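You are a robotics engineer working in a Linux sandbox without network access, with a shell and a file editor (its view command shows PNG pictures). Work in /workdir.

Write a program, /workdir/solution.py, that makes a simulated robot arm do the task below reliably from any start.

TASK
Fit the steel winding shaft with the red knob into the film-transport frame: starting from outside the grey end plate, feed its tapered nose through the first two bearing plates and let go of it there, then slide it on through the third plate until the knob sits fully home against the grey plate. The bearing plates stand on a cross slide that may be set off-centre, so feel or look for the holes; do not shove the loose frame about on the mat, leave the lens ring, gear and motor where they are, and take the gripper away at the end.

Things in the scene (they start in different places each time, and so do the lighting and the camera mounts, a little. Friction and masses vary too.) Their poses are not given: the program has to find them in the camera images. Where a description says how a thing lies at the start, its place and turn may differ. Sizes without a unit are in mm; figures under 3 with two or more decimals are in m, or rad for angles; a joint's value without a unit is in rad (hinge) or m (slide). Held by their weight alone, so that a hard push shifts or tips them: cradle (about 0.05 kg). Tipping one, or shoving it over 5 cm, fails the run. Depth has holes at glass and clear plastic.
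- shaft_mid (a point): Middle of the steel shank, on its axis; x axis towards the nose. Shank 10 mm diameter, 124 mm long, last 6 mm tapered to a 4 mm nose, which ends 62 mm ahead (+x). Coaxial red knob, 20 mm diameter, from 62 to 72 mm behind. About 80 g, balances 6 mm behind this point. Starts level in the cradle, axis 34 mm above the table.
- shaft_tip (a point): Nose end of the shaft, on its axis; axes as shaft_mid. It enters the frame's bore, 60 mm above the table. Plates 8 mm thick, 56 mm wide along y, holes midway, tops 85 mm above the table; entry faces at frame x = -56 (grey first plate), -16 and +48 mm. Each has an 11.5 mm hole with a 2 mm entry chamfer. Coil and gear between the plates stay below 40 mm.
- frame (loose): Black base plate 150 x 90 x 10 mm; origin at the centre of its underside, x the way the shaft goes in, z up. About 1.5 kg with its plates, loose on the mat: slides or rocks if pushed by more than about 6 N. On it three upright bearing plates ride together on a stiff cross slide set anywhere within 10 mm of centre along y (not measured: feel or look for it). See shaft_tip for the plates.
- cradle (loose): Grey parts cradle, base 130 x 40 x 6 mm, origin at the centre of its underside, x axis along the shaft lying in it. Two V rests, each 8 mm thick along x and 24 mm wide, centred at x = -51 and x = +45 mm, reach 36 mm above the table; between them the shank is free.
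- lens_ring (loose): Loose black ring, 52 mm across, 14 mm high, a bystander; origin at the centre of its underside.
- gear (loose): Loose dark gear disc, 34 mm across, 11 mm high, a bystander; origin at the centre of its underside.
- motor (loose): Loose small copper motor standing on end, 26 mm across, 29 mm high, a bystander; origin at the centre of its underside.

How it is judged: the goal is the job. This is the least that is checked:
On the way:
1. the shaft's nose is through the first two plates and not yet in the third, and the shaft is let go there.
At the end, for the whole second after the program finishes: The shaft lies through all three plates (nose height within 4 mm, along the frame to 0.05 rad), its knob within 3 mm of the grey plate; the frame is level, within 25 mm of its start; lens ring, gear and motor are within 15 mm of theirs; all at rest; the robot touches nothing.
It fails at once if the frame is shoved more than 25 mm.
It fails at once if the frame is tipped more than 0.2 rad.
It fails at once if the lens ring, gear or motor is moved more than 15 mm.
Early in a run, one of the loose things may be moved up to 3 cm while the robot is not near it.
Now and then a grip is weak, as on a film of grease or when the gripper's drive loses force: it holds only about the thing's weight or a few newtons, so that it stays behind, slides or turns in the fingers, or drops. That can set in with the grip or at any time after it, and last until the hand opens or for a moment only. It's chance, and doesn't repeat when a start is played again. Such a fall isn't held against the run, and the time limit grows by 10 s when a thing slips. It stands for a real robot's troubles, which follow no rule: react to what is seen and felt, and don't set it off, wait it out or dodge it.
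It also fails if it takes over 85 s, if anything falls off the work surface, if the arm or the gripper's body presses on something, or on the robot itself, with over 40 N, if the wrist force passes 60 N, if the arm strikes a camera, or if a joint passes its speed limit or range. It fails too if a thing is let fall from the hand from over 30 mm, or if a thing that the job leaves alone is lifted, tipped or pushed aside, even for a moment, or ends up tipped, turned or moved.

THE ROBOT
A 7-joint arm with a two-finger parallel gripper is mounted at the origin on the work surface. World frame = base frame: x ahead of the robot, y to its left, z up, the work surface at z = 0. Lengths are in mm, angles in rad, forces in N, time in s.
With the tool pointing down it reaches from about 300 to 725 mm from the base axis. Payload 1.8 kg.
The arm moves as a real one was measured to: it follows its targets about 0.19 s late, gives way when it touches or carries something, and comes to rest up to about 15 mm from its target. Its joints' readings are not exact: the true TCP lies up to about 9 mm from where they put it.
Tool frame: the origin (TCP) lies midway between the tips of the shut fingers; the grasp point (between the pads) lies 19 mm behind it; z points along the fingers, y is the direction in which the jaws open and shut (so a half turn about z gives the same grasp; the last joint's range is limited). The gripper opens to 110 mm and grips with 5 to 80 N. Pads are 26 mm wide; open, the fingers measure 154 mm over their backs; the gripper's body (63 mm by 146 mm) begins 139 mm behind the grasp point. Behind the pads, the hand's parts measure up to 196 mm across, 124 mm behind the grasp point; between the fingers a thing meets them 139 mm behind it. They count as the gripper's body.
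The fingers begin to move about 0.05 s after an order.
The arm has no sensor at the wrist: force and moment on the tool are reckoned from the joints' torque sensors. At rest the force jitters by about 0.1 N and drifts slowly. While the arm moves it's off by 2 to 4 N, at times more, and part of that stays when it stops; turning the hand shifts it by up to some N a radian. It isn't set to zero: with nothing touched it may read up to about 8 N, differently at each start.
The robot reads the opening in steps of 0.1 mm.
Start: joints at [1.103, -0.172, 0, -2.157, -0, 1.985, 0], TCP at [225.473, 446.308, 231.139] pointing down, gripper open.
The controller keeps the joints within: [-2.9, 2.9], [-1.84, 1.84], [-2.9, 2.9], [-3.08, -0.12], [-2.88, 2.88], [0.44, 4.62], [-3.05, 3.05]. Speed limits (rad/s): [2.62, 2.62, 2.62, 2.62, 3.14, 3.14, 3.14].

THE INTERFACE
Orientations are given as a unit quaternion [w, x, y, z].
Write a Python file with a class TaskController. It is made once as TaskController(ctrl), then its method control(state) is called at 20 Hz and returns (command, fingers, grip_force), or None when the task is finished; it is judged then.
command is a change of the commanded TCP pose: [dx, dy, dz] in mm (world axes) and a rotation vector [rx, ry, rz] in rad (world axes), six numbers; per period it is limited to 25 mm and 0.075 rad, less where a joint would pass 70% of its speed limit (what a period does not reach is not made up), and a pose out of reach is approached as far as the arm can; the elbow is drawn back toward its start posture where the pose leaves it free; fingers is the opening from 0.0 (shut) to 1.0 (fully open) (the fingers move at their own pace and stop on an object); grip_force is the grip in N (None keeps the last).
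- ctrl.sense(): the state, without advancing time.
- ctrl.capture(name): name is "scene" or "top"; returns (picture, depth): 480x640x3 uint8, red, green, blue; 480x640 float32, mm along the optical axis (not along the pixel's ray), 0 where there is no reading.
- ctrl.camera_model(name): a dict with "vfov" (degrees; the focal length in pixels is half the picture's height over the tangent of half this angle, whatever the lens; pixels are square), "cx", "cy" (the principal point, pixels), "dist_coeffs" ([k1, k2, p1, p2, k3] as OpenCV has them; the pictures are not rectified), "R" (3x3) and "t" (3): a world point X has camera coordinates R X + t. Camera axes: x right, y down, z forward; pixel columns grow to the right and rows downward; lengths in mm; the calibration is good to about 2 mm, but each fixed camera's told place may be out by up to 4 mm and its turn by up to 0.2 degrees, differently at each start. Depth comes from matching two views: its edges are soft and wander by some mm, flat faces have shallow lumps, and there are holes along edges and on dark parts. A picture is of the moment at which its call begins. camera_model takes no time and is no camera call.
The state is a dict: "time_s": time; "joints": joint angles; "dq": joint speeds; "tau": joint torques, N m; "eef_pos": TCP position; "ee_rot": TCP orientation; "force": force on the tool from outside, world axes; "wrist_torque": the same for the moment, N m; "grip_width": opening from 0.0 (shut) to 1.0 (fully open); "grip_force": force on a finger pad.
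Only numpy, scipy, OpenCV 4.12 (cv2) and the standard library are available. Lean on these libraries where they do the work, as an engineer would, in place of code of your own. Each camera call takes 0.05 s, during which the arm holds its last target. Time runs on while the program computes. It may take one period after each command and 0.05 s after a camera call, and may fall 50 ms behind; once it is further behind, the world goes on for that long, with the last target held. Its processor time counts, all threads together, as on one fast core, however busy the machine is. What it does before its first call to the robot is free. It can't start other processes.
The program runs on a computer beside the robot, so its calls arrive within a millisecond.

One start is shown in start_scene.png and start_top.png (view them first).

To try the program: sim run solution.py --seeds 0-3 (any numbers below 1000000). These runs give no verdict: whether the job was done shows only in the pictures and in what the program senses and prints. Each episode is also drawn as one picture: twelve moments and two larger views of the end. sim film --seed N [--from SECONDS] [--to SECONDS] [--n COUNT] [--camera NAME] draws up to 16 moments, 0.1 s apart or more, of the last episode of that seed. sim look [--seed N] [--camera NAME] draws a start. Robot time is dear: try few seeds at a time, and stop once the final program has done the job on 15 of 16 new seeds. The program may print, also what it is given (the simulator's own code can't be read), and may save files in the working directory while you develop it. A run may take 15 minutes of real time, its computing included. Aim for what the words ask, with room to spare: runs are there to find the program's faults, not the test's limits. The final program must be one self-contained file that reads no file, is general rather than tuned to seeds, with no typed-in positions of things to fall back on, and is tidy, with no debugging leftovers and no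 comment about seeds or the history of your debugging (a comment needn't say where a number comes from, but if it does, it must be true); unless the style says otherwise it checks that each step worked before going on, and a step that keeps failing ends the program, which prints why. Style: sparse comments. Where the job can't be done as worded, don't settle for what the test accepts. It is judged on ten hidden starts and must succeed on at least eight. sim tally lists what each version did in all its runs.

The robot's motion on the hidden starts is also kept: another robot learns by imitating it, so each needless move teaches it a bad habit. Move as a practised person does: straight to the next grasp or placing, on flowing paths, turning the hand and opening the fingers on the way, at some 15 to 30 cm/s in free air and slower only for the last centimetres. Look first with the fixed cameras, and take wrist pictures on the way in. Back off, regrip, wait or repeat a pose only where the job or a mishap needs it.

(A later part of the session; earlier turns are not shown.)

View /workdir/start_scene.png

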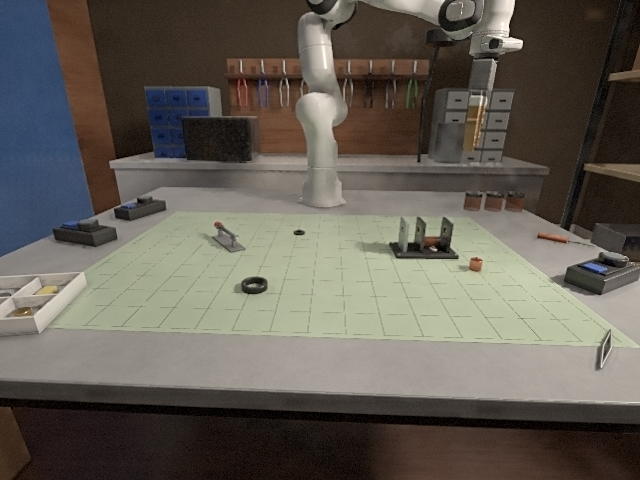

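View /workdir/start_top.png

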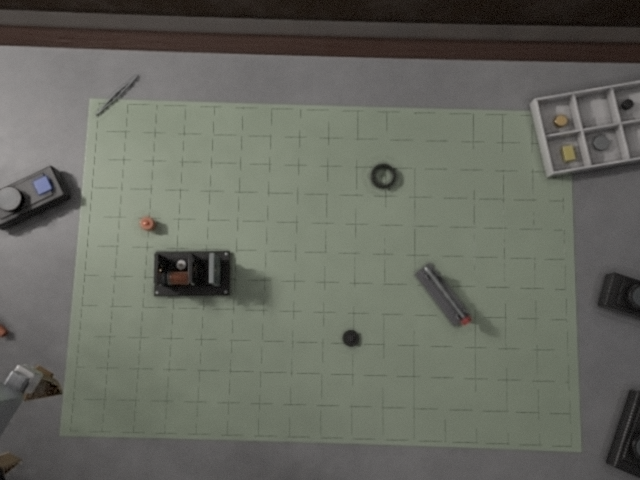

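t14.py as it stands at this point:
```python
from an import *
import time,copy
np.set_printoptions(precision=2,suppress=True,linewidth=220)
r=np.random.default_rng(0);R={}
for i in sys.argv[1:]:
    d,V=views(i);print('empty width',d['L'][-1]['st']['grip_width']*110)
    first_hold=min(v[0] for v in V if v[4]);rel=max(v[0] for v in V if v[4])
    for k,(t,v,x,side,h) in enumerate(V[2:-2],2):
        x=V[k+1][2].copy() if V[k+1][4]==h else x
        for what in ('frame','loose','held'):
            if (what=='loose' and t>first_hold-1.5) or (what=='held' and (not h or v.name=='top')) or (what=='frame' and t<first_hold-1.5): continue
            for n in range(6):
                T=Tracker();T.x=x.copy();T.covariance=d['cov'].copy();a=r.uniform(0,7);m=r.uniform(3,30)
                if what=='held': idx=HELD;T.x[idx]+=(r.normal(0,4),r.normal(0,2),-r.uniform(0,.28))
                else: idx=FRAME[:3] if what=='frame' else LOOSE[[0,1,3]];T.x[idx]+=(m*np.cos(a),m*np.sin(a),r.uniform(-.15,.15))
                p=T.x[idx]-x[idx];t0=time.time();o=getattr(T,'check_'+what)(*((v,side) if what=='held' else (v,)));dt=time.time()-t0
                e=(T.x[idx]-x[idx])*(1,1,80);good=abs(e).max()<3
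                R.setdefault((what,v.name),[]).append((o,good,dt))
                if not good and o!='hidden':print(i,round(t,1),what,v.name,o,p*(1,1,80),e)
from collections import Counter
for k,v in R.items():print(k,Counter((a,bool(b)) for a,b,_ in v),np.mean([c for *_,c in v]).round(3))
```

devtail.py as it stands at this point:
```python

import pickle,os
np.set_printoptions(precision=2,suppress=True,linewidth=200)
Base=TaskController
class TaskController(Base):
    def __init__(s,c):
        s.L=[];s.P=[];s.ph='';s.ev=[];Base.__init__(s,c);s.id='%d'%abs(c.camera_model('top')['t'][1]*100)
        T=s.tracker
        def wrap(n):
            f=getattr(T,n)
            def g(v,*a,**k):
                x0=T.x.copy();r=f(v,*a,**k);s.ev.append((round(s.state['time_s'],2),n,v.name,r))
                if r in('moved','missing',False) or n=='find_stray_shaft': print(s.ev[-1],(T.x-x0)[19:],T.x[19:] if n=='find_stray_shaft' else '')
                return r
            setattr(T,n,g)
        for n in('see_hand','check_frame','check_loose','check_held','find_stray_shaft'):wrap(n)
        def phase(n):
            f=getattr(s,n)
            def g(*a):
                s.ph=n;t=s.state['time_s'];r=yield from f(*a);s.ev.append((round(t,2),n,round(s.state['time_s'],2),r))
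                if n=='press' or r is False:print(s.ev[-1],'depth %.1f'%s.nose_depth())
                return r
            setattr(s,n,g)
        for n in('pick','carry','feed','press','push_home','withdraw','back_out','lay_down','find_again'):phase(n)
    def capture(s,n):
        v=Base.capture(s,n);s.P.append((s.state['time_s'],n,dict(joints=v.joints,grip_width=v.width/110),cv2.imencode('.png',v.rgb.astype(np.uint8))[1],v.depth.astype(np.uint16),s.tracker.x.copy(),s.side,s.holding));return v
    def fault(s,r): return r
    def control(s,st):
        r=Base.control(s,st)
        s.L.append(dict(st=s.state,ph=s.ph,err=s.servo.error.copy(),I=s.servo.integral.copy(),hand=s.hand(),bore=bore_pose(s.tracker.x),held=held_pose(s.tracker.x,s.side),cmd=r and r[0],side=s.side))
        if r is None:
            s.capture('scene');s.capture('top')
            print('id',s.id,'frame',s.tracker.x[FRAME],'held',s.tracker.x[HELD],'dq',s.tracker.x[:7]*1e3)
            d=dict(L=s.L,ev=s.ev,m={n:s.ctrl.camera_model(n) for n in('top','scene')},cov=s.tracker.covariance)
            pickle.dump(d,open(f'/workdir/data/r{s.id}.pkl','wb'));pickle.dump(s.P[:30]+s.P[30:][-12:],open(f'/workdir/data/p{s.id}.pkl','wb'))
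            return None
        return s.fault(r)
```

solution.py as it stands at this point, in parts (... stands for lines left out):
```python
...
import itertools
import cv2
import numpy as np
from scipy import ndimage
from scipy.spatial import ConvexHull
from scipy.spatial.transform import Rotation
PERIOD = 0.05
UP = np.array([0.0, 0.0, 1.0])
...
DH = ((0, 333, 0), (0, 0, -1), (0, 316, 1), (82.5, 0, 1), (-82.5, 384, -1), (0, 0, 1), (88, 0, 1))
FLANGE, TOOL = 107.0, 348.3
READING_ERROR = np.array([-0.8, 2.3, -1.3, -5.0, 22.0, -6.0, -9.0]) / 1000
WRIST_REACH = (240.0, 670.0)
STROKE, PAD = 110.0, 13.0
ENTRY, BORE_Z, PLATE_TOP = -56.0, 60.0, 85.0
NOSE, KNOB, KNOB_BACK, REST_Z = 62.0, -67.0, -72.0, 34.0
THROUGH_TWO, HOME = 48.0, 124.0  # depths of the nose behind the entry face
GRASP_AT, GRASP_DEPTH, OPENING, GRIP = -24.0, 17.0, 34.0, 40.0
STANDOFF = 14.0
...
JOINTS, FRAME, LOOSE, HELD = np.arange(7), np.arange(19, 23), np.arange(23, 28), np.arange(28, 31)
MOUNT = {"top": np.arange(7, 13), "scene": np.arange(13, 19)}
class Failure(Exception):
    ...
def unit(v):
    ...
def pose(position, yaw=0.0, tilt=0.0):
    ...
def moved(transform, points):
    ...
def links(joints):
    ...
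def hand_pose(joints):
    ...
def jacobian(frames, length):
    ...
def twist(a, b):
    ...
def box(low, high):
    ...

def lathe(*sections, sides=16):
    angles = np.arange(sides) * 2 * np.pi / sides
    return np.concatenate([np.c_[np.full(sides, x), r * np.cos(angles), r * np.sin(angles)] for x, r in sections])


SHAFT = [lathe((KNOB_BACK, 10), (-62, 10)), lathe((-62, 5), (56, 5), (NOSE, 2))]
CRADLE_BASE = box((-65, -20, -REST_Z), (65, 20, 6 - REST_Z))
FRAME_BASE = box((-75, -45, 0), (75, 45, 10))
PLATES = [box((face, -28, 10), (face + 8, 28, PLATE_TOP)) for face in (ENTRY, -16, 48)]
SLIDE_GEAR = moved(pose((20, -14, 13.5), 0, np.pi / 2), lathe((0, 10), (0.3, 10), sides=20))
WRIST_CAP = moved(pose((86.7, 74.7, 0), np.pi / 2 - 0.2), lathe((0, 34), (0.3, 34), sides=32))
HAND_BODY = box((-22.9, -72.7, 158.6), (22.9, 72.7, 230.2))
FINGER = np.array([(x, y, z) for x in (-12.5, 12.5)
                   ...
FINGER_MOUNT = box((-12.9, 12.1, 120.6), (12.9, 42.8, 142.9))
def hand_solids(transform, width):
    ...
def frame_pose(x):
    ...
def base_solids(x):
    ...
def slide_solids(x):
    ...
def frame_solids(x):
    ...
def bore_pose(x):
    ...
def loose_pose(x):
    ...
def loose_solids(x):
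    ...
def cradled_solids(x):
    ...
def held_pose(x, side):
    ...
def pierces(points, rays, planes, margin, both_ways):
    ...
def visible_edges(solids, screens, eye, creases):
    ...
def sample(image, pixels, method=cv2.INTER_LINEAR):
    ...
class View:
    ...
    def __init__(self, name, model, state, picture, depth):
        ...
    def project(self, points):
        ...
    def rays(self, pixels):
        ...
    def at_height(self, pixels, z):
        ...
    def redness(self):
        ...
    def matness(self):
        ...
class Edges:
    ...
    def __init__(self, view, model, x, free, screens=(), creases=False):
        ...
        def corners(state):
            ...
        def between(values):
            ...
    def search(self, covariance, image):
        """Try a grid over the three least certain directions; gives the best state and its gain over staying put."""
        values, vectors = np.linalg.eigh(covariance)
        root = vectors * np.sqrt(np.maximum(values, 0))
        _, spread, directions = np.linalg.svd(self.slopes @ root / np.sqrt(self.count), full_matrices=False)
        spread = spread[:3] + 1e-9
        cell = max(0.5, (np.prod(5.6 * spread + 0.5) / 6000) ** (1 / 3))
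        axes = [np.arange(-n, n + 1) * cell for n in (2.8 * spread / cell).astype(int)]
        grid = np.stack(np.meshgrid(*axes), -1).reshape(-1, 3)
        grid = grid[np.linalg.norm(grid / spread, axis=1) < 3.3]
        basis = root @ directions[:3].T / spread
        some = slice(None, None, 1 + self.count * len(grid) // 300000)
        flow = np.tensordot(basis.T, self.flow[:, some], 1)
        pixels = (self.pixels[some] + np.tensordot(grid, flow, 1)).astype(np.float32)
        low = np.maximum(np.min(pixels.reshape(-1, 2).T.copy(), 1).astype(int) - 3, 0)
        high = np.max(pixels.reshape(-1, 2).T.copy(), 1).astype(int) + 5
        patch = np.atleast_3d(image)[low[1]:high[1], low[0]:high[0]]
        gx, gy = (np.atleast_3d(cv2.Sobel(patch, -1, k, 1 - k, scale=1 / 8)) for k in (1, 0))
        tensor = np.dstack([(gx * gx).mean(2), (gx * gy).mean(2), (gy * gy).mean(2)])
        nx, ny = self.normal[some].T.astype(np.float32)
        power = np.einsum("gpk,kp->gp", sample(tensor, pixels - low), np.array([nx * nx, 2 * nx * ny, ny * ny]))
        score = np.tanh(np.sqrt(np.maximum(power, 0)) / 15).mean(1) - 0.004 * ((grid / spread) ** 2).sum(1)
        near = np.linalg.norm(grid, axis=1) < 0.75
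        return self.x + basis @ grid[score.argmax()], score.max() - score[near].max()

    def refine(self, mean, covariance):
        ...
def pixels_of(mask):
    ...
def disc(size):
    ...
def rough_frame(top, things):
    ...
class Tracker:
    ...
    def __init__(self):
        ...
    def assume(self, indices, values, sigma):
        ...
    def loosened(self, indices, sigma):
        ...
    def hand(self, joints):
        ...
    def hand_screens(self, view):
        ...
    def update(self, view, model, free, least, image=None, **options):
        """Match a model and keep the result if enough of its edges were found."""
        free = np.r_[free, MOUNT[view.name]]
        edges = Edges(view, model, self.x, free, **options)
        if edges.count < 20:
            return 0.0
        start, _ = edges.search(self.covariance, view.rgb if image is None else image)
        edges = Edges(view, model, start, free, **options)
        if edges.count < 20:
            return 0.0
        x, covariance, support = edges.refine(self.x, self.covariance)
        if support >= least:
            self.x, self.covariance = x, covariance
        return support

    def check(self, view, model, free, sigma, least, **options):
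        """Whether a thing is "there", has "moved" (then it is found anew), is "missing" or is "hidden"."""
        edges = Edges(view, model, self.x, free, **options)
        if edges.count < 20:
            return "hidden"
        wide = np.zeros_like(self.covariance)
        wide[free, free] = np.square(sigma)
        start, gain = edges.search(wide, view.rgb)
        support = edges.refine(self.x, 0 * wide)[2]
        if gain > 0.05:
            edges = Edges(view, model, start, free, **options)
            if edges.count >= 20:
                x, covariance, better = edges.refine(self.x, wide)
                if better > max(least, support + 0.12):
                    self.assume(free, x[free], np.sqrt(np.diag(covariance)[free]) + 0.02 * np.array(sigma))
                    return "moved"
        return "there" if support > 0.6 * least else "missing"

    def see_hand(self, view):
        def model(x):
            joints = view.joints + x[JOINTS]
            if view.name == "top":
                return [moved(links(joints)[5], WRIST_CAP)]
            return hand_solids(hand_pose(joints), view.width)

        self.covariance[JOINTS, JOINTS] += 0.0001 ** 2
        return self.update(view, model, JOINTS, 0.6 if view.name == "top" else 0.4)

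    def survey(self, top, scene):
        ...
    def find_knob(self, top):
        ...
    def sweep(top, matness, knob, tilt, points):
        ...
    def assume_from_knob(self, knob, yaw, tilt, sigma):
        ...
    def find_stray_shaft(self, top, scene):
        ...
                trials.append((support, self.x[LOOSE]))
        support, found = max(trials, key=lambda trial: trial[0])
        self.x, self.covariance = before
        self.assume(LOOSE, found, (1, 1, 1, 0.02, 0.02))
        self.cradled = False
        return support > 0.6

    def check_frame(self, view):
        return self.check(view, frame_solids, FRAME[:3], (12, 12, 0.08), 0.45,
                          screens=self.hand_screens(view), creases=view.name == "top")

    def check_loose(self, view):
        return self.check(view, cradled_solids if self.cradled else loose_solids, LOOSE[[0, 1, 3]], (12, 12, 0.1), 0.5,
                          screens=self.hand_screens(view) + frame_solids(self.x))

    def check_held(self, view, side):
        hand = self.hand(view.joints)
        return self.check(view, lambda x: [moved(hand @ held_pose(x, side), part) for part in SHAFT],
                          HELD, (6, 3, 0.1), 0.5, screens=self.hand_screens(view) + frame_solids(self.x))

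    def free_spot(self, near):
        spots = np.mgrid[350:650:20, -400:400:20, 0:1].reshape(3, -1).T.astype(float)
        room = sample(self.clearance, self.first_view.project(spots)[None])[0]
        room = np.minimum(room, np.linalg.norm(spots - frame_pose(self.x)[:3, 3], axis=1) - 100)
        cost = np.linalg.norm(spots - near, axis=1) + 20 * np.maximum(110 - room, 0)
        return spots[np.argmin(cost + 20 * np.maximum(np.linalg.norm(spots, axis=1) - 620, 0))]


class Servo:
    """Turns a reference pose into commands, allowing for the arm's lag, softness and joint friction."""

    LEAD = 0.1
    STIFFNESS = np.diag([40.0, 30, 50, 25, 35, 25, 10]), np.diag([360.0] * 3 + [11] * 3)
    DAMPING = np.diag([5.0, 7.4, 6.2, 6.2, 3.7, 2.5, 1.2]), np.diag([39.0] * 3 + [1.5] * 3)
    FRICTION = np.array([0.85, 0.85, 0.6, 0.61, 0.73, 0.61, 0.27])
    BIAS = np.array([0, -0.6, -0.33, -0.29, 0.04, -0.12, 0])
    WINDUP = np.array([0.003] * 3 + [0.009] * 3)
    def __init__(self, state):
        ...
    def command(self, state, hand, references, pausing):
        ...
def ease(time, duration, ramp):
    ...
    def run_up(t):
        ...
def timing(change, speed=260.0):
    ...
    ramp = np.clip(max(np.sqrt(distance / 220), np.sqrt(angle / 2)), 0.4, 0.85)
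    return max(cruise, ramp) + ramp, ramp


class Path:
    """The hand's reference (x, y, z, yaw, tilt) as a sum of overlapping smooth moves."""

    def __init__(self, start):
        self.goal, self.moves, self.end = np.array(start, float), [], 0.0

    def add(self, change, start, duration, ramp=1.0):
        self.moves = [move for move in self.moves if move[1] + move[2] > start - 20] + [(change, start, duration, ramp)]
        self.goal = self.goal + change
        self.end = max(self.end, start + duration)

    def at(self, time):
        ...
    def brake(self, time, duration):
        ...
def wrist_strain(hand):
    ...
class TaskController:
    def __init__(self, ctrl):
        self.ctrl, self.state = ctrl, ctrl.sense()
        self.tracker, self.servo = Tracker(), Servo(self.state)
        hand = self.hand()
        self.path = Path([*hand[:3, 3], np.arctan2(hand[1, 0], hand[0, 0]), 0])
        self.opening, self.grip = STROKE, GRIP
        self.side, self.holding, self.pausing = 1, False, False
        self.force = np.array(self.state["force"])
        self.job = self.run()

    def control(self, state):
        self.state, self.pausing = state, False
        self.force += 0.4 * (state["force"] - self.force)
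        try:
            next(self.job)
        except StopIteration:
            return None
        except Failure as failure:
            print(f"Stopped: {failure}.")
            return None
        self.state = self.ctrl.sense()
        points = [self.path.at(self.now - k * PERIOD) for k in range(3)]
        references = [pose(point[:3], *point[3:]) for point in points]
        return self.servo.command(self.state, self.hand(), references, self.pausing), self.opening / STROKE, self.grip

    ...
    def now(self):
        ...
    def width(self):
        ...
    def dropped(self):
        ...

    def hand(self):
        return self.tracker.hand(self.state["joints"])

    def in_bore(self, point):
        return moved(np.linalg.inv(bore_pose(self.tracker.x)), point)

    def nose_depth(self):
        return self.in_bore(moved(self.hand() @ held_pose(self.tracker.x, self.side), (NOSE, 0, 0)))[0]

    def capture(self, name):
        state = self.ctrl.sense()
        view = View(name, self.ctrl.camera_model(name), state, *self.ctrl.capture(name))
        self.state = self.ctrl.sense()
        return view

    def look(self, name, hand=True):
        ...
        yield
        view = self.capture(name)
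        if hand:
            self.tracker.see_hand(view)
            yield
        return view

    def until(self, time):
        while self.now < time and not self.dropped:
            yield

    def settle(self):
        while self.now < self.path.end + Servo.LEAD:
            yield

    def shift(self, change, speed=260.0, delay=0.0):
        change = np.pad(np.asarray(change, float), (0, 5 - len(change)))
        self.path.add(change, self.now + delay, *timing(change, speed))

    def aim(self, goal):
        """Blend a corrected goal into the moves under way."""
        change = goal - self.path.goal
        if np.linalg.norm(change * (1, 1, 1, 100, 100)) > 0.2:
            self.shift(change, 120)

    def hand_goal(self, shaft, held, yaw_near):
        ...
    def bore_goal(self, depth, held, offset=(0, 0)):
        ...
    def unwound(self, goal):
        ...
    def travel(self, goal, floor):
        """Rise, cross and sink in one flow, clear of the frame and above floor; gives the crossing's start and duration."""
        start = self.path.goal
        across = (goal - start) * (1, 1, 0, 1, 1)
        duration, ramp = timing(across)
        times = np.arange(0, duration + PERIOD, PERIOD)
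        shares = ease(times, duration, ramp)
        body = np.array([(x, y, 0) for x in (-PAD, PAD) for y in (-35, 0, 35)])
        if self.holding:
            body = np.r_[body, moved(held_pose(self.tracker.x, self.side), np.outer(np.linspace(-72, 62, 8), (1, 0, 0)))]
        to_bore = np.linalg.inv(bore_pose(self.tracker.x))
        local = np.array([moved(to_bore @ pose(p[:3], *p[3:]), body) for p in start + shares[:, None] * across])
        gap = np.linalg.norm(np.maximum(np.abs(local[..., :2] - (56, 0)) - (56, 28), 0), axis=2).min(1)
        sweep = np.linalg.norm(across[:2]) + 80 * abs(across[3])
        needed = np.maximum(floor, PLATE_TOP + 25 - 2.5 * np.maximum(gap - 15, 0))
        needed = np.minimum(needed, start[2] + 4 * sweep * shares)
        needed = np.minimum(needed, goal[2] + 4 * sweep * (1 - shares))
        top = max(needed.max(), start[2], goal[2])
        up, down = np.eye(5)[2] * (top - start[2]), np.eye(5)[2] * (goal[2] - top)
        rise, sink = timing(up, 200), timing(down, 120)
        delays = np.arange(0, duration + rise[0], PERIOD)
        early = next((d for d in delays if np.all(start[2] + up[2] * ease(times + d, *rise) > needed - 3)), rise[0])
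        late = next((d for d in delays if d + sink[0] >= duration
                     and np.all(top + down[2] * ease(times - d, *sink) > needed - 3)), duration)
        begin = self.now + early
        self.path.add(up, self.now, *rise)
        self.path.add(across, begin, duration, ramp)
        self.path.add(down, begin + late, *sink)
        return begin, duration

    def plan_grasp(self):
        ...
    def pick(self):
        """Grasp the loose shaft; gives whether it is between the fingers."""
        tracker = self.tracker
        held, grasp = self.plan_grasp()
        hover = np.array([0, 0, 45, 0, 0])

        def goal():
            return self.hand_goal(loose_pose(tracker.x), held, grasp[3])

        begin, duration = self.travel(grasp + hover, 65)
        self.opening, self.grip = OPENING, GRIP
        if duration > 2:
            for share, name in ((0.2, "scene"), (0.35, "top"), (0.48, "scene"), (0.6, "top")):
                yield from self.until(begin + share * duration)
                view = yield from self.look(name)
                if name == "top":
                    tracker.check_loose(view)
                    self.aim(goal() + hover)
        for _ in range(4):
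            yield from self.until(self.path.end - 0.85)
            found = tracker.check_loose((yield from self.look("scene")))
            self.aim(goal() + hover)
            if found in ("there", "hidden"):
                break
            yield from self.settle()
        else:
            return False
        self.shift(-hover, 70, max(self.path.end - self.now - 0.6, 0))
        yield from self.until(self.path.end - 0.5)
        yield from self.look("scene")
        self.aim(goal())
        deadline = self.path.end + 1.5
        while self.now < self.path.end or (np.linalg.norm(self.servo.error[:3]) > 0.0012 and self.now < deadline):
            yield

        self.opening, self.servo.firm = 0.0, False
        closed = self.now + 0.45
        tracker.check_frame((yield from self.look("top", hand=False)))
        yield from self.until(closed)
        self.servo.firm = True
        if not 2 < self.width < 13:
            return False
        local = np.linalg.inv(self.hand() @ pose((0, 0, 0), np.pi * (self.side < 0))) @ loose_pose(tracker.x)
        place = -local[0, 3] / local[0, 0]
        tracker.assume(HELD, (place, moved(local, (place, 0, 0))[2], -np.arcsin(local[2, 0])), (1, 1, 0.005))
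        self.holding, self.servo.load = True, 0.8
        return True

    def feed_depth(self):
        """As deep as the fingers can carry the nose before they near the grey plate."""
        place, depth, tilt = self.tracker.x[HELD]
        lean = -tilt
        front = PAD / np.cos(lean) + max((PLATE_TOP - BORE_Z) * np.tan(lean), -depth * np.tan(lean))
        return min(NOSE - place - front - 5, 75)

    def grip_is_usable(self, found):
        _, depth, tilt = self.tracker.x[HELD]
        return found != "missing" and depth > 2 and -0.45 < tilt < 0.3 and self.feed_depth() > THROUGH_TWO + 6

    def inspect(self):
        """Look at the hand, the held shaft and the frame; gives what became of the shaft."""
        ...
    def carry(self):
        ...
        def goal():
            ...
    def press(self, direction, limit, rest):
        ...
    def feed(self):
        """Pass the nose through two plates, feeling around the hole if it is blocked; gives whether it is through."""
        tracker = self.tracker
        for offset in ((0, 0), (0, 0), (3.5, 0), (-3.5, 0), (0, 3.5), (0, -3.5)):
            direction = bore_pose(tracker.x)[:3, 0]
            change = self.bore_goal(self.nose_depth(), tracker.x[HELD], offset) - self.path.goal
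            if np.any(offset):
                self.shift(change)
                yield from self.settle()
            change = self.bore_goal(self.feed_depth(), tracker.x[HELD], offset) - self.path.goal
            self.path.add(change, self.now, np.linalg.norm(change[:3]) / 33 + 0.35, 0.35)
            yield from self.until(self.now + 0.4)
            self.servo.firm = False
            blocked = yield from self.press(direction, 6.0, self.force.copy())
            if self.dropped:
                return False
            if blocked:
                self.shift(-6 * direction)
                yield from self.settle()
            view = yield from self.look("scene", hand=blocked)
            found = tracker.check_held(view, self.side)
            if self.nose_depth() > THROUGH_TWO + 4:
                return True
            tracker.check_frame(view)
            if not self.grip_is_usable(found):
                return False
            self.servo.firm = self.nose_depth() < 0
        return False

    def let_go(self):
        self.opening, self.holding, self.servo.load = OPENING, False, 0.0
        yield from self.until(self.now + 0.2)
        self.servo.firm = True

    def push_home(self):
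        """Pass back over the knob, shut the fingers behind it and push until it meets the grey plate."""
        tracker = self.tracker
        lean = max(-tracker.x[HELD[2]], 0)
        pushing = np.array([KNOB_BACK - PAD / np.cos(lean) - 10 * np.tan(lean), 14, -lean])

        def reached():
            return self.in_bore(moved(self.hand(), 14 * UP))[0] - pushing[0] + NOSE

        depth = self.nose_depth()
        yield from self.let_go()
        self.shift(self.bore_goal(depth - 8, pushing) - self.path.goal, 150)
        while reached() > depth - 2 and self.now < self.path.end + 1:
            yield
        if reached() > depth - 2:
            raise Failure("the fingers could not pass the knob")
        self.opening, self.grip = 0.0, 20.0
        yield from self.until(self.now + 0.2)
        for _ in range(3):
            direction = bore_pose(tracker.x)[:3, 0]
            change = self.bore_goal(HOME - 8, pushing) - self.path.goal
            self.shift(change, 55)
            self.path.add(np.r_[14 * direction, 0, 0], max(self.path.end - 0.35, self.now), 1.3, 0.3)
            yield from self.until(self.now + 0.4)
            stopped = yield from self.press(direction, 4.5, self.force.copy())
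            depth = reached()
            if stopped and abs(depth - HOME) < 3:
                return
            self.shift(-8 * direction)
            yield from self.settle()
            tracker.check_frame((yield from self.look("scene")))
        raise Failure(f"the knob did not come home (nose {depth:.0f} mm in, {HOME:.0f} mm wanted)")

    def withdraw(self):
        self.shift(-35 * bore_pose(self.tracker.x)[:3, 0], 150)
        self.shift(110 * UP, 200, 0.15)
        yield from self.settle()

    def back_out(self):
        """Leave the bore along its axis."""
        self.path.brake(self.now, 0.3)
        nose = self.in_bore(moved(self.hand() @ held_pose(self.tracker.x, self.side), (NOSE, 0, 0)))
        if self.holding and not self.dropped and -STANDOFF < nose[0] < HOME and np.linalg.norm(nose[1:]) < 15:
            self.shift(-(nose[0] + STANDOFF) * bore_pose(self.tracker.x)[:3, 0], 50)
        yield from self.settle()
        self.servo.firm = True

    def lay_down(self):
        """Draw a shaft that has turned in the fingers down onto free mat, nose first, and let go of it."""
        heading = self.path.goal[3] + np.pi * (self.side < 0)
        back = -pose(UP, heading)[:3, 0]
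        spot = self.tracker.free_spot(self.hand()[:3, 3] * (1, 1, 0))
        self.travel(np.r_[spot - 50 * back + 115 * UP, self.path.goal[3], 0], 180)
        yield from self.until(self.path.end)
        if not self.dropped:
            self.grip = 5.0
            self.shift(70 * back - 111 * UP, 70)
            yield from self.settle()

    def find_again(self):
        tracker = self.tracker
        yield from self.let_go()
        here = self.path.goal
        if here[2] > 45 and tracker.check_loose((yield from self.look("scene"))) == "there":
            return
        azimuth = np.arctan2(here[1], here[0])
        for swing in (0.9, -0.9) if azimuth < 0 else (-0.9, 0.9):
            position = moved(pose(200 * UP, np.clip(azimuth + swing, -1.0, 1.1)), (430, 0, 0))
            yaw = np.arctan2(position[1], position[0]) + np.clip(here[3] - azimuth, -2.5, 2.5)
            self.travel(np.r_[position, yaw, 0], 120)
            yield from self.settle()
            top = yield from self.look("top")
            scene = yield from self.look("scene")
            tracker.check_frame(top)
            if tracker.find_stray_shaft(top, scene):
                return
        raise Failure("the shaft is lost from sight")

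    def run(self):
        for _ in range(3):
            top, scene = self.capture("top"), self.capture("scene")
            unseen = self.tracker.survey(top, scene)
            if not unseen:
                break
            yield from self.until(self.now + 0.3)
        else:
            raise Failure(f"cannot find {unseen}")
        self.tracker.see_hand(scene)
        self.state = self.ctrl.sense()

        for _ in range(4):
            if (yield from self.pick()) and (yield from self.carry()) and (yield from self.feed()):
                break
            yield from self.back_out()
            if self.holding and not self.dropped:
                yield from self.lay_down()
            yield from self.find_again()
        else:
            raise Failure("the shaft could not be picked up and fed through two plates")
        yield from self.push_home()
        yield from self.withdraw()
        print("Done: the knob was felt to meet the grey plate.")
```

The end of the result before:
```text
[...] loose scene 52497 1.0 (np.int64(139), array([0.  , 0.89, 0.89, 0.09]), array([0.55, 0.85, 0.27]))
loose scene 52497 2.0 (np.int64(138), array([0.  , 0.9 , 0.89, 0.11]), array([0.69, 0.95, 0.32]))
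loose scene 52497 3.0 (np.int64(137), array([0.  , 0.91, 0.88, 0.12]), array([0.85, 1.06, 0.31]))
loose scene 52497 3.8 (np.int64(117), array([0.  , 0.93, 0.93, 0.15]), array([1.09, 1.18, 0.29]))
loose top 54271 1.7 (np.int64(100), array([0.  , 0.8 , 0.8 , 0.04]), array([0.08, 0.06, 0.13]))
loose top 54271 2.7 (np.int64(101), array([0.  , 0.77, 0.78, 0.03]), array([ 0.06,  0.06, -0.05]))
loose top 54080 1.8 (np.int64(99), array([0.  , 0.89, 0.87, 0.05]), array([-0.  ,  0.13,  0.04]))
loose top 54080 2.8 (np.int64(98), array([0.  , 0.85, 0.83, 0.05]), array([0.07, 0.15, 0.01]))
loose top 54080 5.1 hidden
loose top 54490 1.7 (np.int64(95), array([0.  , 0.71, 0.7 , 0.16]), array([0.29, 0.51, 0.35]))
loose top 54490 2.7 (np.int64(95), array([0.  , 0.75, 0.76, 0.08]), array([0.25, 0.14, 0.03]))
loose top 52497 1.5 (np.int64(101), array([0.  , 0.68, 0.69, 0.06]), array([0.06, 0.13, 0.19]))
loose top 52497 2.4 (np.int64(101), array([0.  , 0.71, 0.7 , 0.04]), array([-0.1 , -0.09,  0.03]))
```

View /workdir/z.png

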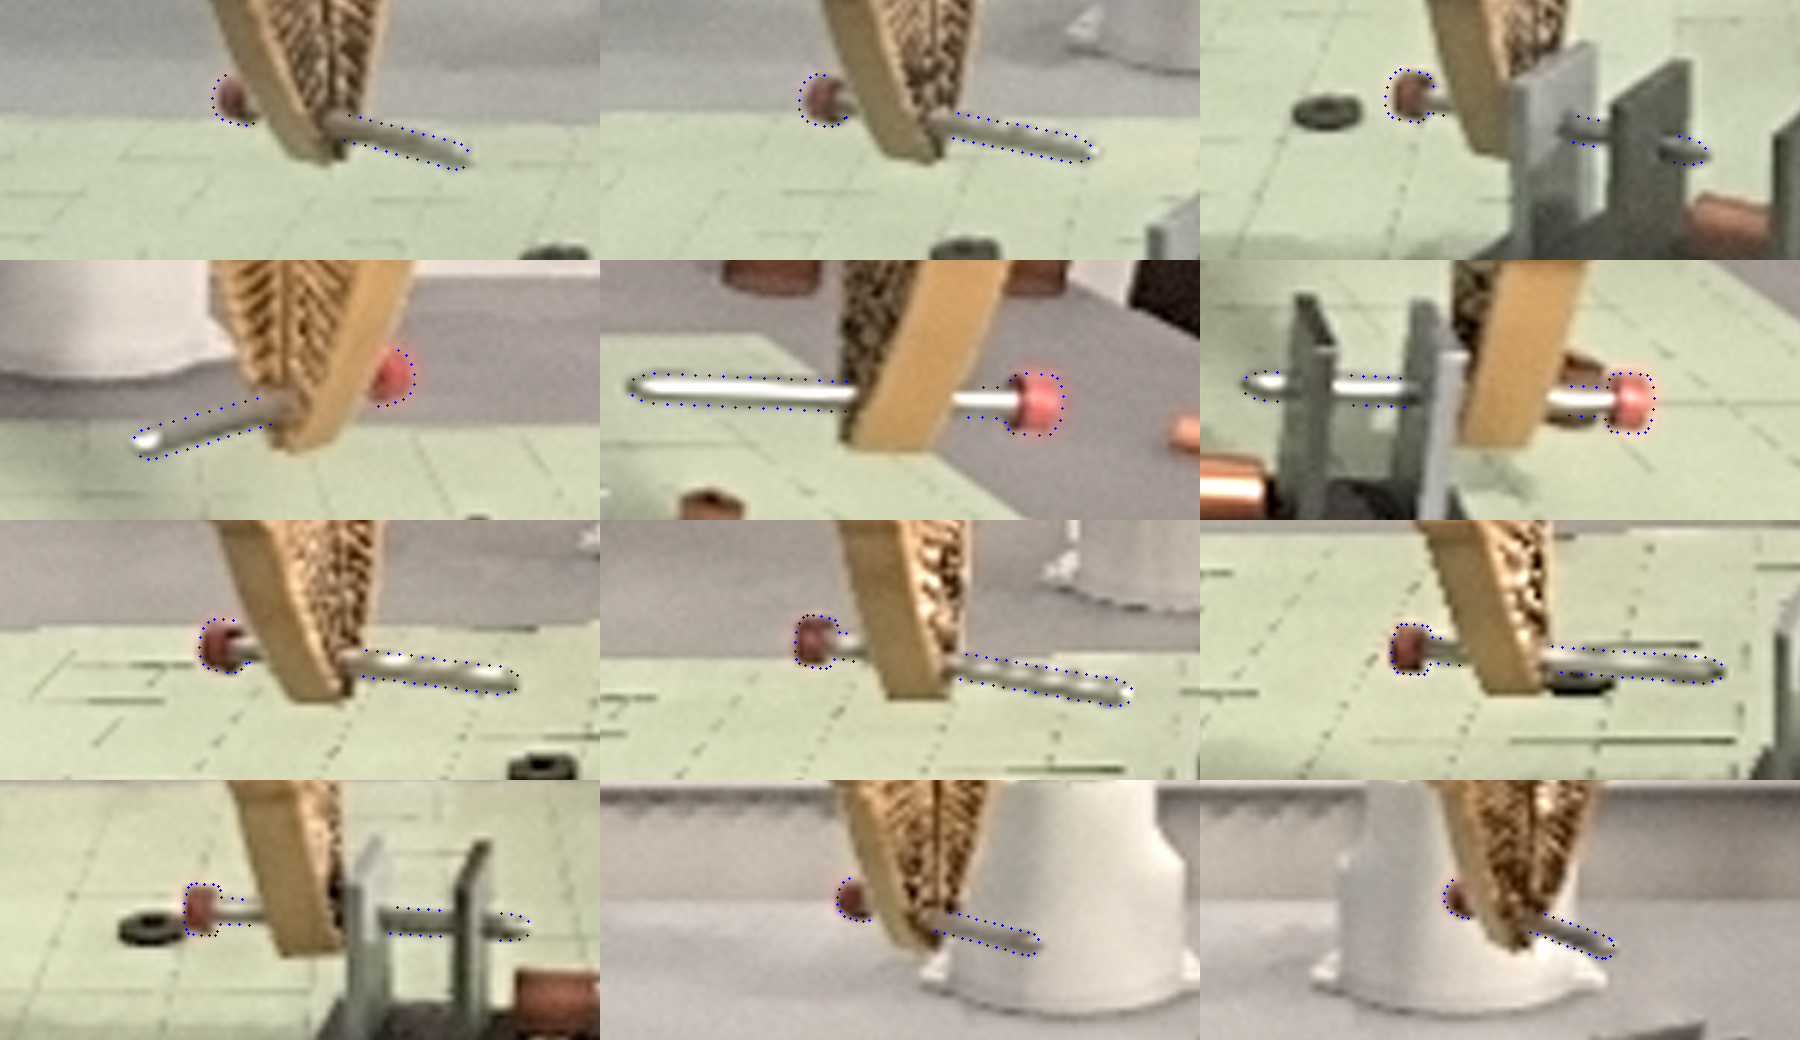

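```bash
cd /workdir; python3 - <<'E'
t=open('solution.py').read()
def rep(a,b):
    global t
    assert t.count(a)==1,a
    t=t.replace(a,b)
def between(a,b,new):
    global t
    i=t.index(a);j=t.index(b,i);t=t[:i]+new+t[j:]
rep("box((-65, -20, -REST_Z), (65, 20, 6 - REST_Z))","box((-66, -20, -REST_Z), (64, 20, 6 - REST_Z))")
rep('''gives the best state and its gain over staying put."""''','''gives the state that matches best."""''')
rep('''        near = np.linalg.norm(grid, axis=1) < 0.75
        return self.x + basis @ grid[score.argmax()], score.max() - score[near].max()
''','''        return self.x + basis @ grid[score.argmax()]
''')
rep("start, _ = edges.search","start = edges.search")
between("    def check(self, view","    def see_hand",'''    def check(self, view, model, free, sigma, tolerance, **options):
        """Whether a thing is "there" within tolerance pixels, has "moved" (and is found anew), is "missing" or "hidden"."""
        edges = Edges(view, model, self.x, free, **options)
        if edges.count < 20:
            return "hidden"
        wide = np.zeros_like(self.covariance)
        wide[free, free] = np.square(sigma)
        support = edges.refine(self.x, 0 * wide)[2]
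        best = Edges(view, model, edges.search(wide, view.rgb), free, **options)
        if best.count >= 20:
            x, covariance, best_support = best.refine(self.x, wide)
            displacement = np.sqrt(np.mean((edges.slopes @ (x - self.x)) ** 2))
            if displacement > tolerance and best_support > max(0.45, support - 0.03):
                self.assume(free, x[free], np.sqrt(np.diag(covariance)[free]) + 0.02 * np.array(sigma))
                return "moved"
        return "there" if support > 0.33 else "missing"

''')
between("    def check_frame","    def free_spot",'''    def check_frame(self, view):
        return self.check(view, frame_solids, FRAME[:3], (13, 13, 0.08), 0.35,
                          screens=self.hand_screens(view), creases=view.name == "top")

    def check_loose(self, view):
        model, tolerance = (cradled_solids, 0.4) if self.cradled else (loose_solids, 0.9)
        return self.check(view, model, LOOSE[[0, 1, 3]], (13, 13, 0.1), tolerance,
                          screens=self.hand_screens(view) + frame_solids(self.x))

    def check_held(self, view, side):
        hand = self.hand(view.joints)
        return self.check(view, lambda x: [moved(hand @ held_pose(x, side), part) for part in SHAFT],
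                          HELD, (6, 3, 0.12), 0.75, screens=self.hand_screens(view) + frame_solids(self.x))

    def stayed_behind(self, view):
        knob = view.project(moved(loose_pose(self.x), [(KNOB, 0, 0)]))
        return sample(view.redness(), knob[None]).item() > 0.1 and self.check_loose(view) == "there"

''')
rep('''        hand = self.hand()
        self.path = Path([*hand[:3, 3], np.arctan2(hand[1, 0], hand[0, 0]), 0])
''','''        self.path = Path(self.hand())
''')
rep('''    def __init__(self, start):
        self.goal, self.moves, self.end = np.array(start, float), [], 0.0
''','''    def __init__(self, hand):
        self.goal = np.r_[hand[:3, 3], np.arctan2(hand[1, 0], hand[0, 0]), 0]
        self.moves, self.end = [], 0.0
''')
rep('''        self.side, self.holding, self.pausing = 1, False, False
''','''        self.side, self.pausing = 1, False
        self.holding, self.slipped, self.known_grip = False, False, (0.0, 0.0)
''')
rep('''        try:
            next(self.job)''','''        if self.holding:
            width, force = self.known_grip
            self.slipped |= abs(self.width - width) > 0.5 or abs(state["grip_force"] - force) > 0.3 * GRIP
        try:
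            next(self.job)''')
between("    def nose_depth","    def capture",'''    def nose(self):
        return self.in_bore(moved(self.hand() @ held_pose(self.tracker.x, self.side), (NOSE, 0, 0)))

    def note_grip(self):
        self.slipped, self.known_grip = False, (self.width, self.state["grip_force"])

''')
t=t.replace("self.nose_depth()","self.nose()[0]")
between("    def until(self","    def shift",'''    def until(self, time):
        while self.now < time:
            yield

    def carrying_until(self, time):
        while self.now < time and not self.slipped:
            yield
        return not self.slipped

    def settle(self):
        yield from self.until(self.path.end + Servo.LEAD)

''')
rep('''        self.holding, self.servo.load = True, 0.8
''','''        self.holding, self.servo.load = True, 0.8
        self.note_grip()
''')
rep("closed = self.now + 0.45","closed = self.now + 0.4")
between("    def grip_is_usable","    def let_go",'''    def grip_is_usable(self):
        _, depth, tilt = self.tracker.x[HELD]
        return depth > 2 and -0.45 < tilt < 0.3 and self.feed_depth() > THROUGH_TWO + 6

    def inspect(self):
        """Look at the hand, the held shaft and the frame; gives what became of the shaft."""
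        view = yield from self.look("scene")
        found = self.tracker.check_held(view, self.side)
        yield
        self.tracker.check_frame(view)
        return found

    def regain(self):
        """At rest after a mishap, wait for the shaft to lie still in the fingers; gives whether it can be used."""
        for _ in range(4):
            yield from self.settle()
            if self.dropped:
                return False
            self.note_grip()
            found = yield from self.inspect()
            if found in ("there", "hidden") and not self.slipped:
                return self.grip_is_usable()
        return False

    def approach(self):
        """Bring the nose before the grey plate; gives whether the shaft kept its place in the fingers."""
        def goal():
            return self.bore_goal(-STANDOFF, self.tracker.x[HELD])

        begin, duration = self.travel(self.unwound(goal()), 65)
        if duration > 1.5:
            if not (yield from self.carrying_until(begin + 0.3 * duration)):
                return False
            self.tracker.check_frame((yield from self.look("top")))
            self.aim(goal())
        for time in (begin + 0.55 * duration, self.path.end - 0.8):
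            if not (yield from self.carrying_until(time)) or (yield from self.inspect()) in ("moved", "missing"):
                return False
            self.aim(goal())
        return (yield from self.carrying_until(self.path.end - 0.15))

    def carry(self):
        yield from self.leave_bore()
        for _ in range(4):
            if (yield from self.approach()):
                return True
            self.path.brake(self.now, 0.4)
            if not (yield from self.regain()):
                break
        return False

    def press(self, direction, end, lag_limit):
        """Follow the path until the end time, unless the way is blocked; gives whether it was."""
        rest = self.force.copy()
        while self.now < end:
            resistance = (rest - self.force) @ direction
            lag = 1000 * self.servo.error[:3] @ direction
            early_slip = self.holding and self.slipped and self.nose()[0] < 0
            if lag > lag_limit or (lag > 0.8 and resistance + lag > 6) or early_slip or self.dropped:
                self.path.brake(self.now, 0.1)
                self.path.add(np.r_[-(max(lag, 0) + 2) * direction, 0, 0], self.now, 0.3)
                return True
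            yield
        return False

    def feed(self):
        """Pass the nose through two plates, feeling around the hole if it is blocked; gives whether it is through."""
        tracker = self.tracker
        for attempt, offset in enumerate(((0, 0), (0, 0), (3.5, 0), (-3.5, 0), (0, 3.5), (0, -3.5))):
            direction = bore_pose(tracker.x)[:3, 0]
            if attempt:
                depth = self.nose()[0]
                self.servo.firm = depth < 0
                self.shift(self.bore_goal(depth, tracker.x[HELD], np.array(offset) / (1 + (depth > 0))) - self.path.goal)
                yield from self.settle()
            change = self.bore_goal(self.feed_depth(), tracker.x[HELD], offset) - self.path.goal
            self.path.add(change, self.now, np.linalg.norm(change[:3]) / 33 + 0.4, 0.4)
            yield from self.until(self.now + 0.4)
            self.servo.firm = False
            if not (yield from self.press(direction, self.path.end - 0.2, 4.5)):
                view = yield from self.look("scene", hand=False)
                if self.slipped:
                    tracker.check_held(view, self.side)
                yield from self.until(self.path.end)
            if self.nose()[0] > THROUGH_TWO + 4:
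                return True
            self.shift(-7 * direction)
            if not (yield from self.regain()):
                break
        return False

''')
between("    def push_home","    def withdraw",'''    def push_home(self):
        """Pass back over the knob, shut the fingers behind it and push until it meets the grey plate."""
        tracker = self.tracker
        lean = max(-tracker.x[HELD[2]], 0)
        pushing = np.array([KNOB_BACK - PAD / np.cos(lean) - 10 * np.tan(lean), 14, -lean])

        def pushed_to():
            return self.in_bore(moved(self.hand(), pushing[1] * UP))[0] - pushing[0] + NOSE

        depth = self.nose()[0]
        yield from self.let_go()
        for gap in (9, 21, 33):
            self.opening, self.grip = OPENING, 20.0
            self.shift(self.bore_goal(depth - gap, pushing) - self.path.goal, 150)
            while pushed_to() > depth - gap + 5 and self.now < self.path.end + 1:
                yield
            self.opening = 0.0
            yield from self.until(self.now + 0.28)
            if self.width < 5:
                break
        else:
            raise Failure("the fingers could not shut behind the knob")
        for _ in range(3):
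            direction = bore_pose(tracker.x)[:3, 0]
            self.shift(self.bore_goal(HOME - 9, pushing) - self.path.goal, 55)
            slow = self.path.end
            self.path.add(np.r_[15 * direction, 0, 0], slow - 0.45, 1.55, 0.35)
            yield from self.until(self.now + 0.4)
            stopped = (yield from self.press(direction, slow + 0.2, 5.5)) or (
                yield from self.press(direction, self.path.end + 0.3, 2.4))
            depth = pushed_to()
            if stopped and abs(depth - HOME) < 2.5:
                return
            self.shift(-8 * direction)
            yield from self.settle()
            tracker.check_frame((yield from self.look("scene")))
        raise Failure(f"the knob did not come home (nose {depth:.0f} mm in, {HOME:.0f} mm wanted)")

''')
between("    def back_out","    def lay_down",'''    def leave_bore(self):
        depth, *across = self.nose()
        if -STANDOFF / 2 < depth < HOME and np.linalg.norm(across) < 10:
            self.shift(-(depth + STANDOFF) * bore_pose(self.tracker.x)[:3, 0], 50)
            yield from self.settle()
        self.servo.firm = True

''')
rep('''        yield from self.until(self.path.end)
        if not self.dropped:
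            self.grip = 5.0''','''        while self.now < self.path.end and not self.dropped:
            yield
        if self.dropped:
            self.path.brake(self.now, 0.4)
        else:
            self.grip = 5.0''')
rep('''            self.shift(70 * back - 111 * UP, 70)
            yield from self.settle()
''','''            self.shift(70 * back - 111 * UP, 70)
        yield from self.settle()
''')
rep('''        if here[2] > 45 and tracker.check_loose((yield from self.look("scene"))) == "there":''','''        if tracker.stayed_behind((yield from self.look("scene"))):''')
rep('''        self.state = self.ctrl.sense()

        for _ in range(4):''','''        self.state = self.ctrl.sense()
        self.path = Path(self.hand())

        for _ in range(4):''')
rep('''            yield from self.back_out()
            if self.holding and not self.dropped:
''','''            if self.holding and not self.dropped:
                yield from self.leave_bore()
''')
open('solution.py','w').write(t)
t=open('devtail.py').read()
t=t.replace("s.nose_depth()","s.nose()[0]").replace("'back_out',","'regain',")
t=t.replace("    def fault(s,r): return r\n",'''    def fault(s,r):
        if not FAULT: return r
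        k=int(s.id)%len(FAULT) if not isinstance(FAULT,dict) else s.id
        ph,delay,dur,w=FAULT[k];now=s.state['time_s']
        if s.ph==ph and not hasattr(s,'t0'): s.t0=now;print('fault',FAULT[k],'at',round(now+delay,2))
        if hasattr(s,'t0') and 0<=now-s.t0-delay<dur: return r[0],w/110,r[2]
        return r
''')
open('devtail.py','w').write(t)
E
OMP_NUM_THREADS=1 python3 t14.py 54271 54080 54490 52497; (cat solution.py; echo FAULT=None; cat devtail.py) > dev.py; sim run dev.py --seeds 41,46,25,39
```

```text
empty width 0.4141176470588235
54271 6.9 held scene moved [-1.19 -1.06 -6.04] [-3.81  0.36  0.3 ]
54271 6.9 held scene moved [  0.35  -2.97 -22.29] [-3.52  0.21  0.21]
54271 6.9 held scene moved [  0.19   1.83 -14.96] [-3.8   0.51  0.33]
54271 6.9 held scene moved [-5.9   2.06 -5.54] [-3.87  0.71  0.57]
54271 6.9 held scene moved [-4.17  1.23 -8.86] [-3.79  0.63  0.49]
54271 6.9 held scene moved [ -1.91   2.78 -11.78] [-3.75  0.59  0.47]
54271 7.2 held scene there [-5.17 -0.94 -1.97] [-5.17 -0.94 -1.97]
54271 7.2 held scene moved [ -3.15   1.16 -17.16] [-3.55  0.57  0.44]
54271 7.2 held scene moved [-2.59  1.36 -7.12] [-3.8   0.77  0.36]
empty width 0.4141176470588235
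empty width 0.4141176470588235
54490 10.7 held scene there [ 3.9  -0.1  -1.91] [ 3.9  -0.1  -1.91]
empty width 0.4141176470588235
52497 6.4 held scene there [ 5.53 -2.57 -3.17] [ 5.53 -2.57 -3.17]
('loose', 'scene') Counter({('moved', True): 96}) 0.034
('loose', 'top') Counter({('moved', True): 48, ('hidden', False): 6}) 0.033
('frame', 'top') Counter({('moved', True): 42}) 0.049
('frame', 'scene') Counter({('moved', True): 78}) 0.037
('held', 'scene') Counter({('moved', True): 59, ('moved', False): 8, ('hidden', False): 5, ('there', False): 3, ('there', True): 2, ('hidden', True): 1}) 0.023
seed 41: ran (2.6 s)
  peaks (forces smoothed over 0.04 s; joint_speed as a share of its limit): {'wrist_N': 0.92, 'joint_speed': 0.07}
  printed:
    Stopped: cannot find the frame.
    id 52256 frame [0. 0. 0. 0.] held [0. 0. 0.] dq [-0.8  2.3 -1.3 -5.  22.  -6.  -9. ]
seed 46: ran (36.1 s, 0.15 s of it while the program computed)
  peaks (forces smoothed over 0.04 s; joint_speed as a share of its limit): {'wrist_N': 3.76, 'joint_speed': 0.45}
  printed:
    (1.75, 'check_loose', 'top', 'moved') [ 0.    0.    0.    0.    1.87  2.38  0.   -0.    0.    0.    0.    0.  ] 
    (2.65, 'check_loose', 'top', 'moved') [ 0.    0.    0.    0.   -2.22 -1.36  0.   -0.    0.    0.    0.    0.  ] 
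    (9.0, 'press', 9.45, True) depth 0.9
    (10.55, 'check_frame', 'scene', 'moved') [-8.19  0.9  -0.04  0.    0.    0.    0.    0.    0.    0.    0.    0.  ] 
    (11.9, 'press', 12.2, True) depth 3.4
    (13.3, 'check_frame', 'scene', 'moved') [-9.42  2.09 -0.05  0.    0.    0.    0.    0.    0.    0.    0.    0.  ] 
    (14.65, 'press', 15.15, True) depth 9.4
    (16.25, 'check_frame', 'scene', 'moved') [-15.06   4.37  -0.09   0.     0.     0.     0.     0.     0.     0.     0.     0.  ] 
    (17.6, 'press', 17.9, True) depth 1.2
    (19.0, 'check_frame', 'scene', 'moved') [-5.86  0.56 -0.03  0.    0.    0.    0.    0.    0.    0.    0.    0.  ] 
    (20.35, 'press', 22.1, False) depth 53.7
    (24.25, 'press', 25.8, False) depth 57.7
    (25.8, 'press', 27.0, False) depth 67.8
    (28.1, 'check_frame', 'scene', 'missing') [0. 0. 0. 0. 0. 0. 0. 0. 0. 0. 0. 0.] 
    (28.5, 'press', 29.1, False) depth 56.4
    (29.1, 'press', 30.35, False) depth 67.7
    (31.45, 'check_frame', 'scene', 'missing') [0. 0. 0. 0. 0. 0. 0. 0. 0. 0. 0. 0.] 
    (31.85, 'press', 32.45, False) depth 56.3
    (32.45, 'press', 33.65, False) depth 67.8
    (34.7, 'check_frame', 'scene', 'missing') [0. 0. 0. 0. 0. 0. 0. 0. 0. 0. 0. 0.] 
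    Stopped: the knob did not come home (nose 132 mm in, 124 mm wanted).
    id 51969 frame [661.35  84.12   2.88  16.76] held [-24.33  17.12  -0.32] dq [ 0.42  2.66 -3.19 -3.99 20.87 -6.8  -3.36]
seed 25: ran (19.08 s, 0.13 s of it while the program computed)
  peaks (forces smoothed over 0.04 s; joint_speed as a share of its limit): {'wrist_N': 3.05, 'joint_speed': 0.51}
  printed:
    (9.73, 'press', 11.98, False) depth 64.6
    (14.08, 'press', 15.43, False) depth 58.0
    (15.43, 'press', 15.98, True) depth 62.9
    Done: the knob was felt to meet the grey plate.
    id 51903 frame [514.66 -31.68   4.03  -9.49] held [-23.87  17.41   0.  ] dq [-0.16  0.99 -2.95 -6.31 21.98 -5.04 -9.65]
seed 39: ran (17.99 s, 0.09 s of it while the program computed)
  peaks (forces smoothed over 0.04 s; joint_speed as a share of its limit): {'wrist_N': 3.66, 'joint_speed': 0.33}
  printed:
    (8.49, 'press', 10.79, False) depth 64.4
    (12.89, 'press', 14.24, False) depth 58.0
    (14.24, 'press', 14.89, True) depth 63.2
    Done: the knob was felt to meet the grey plate.
    id 53853 frame [614.42  11.05   1.64   1.09] held [-23.56  17.18   0.  ] dq [-0.3   1.78 -1.02 -4.41 22.71 -4.98 -3.09]
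seed 25 drawn, picture: /workdir/pics/film_24_25.png
seed 39 drawn, picture: /workdir/pics/film_24_39.png
seed 41 drawn, picture: /workdir/pics/film_24_41.png
seed 46 drawn, picture: /workdir/pics/film_24_46.png
4 run
```

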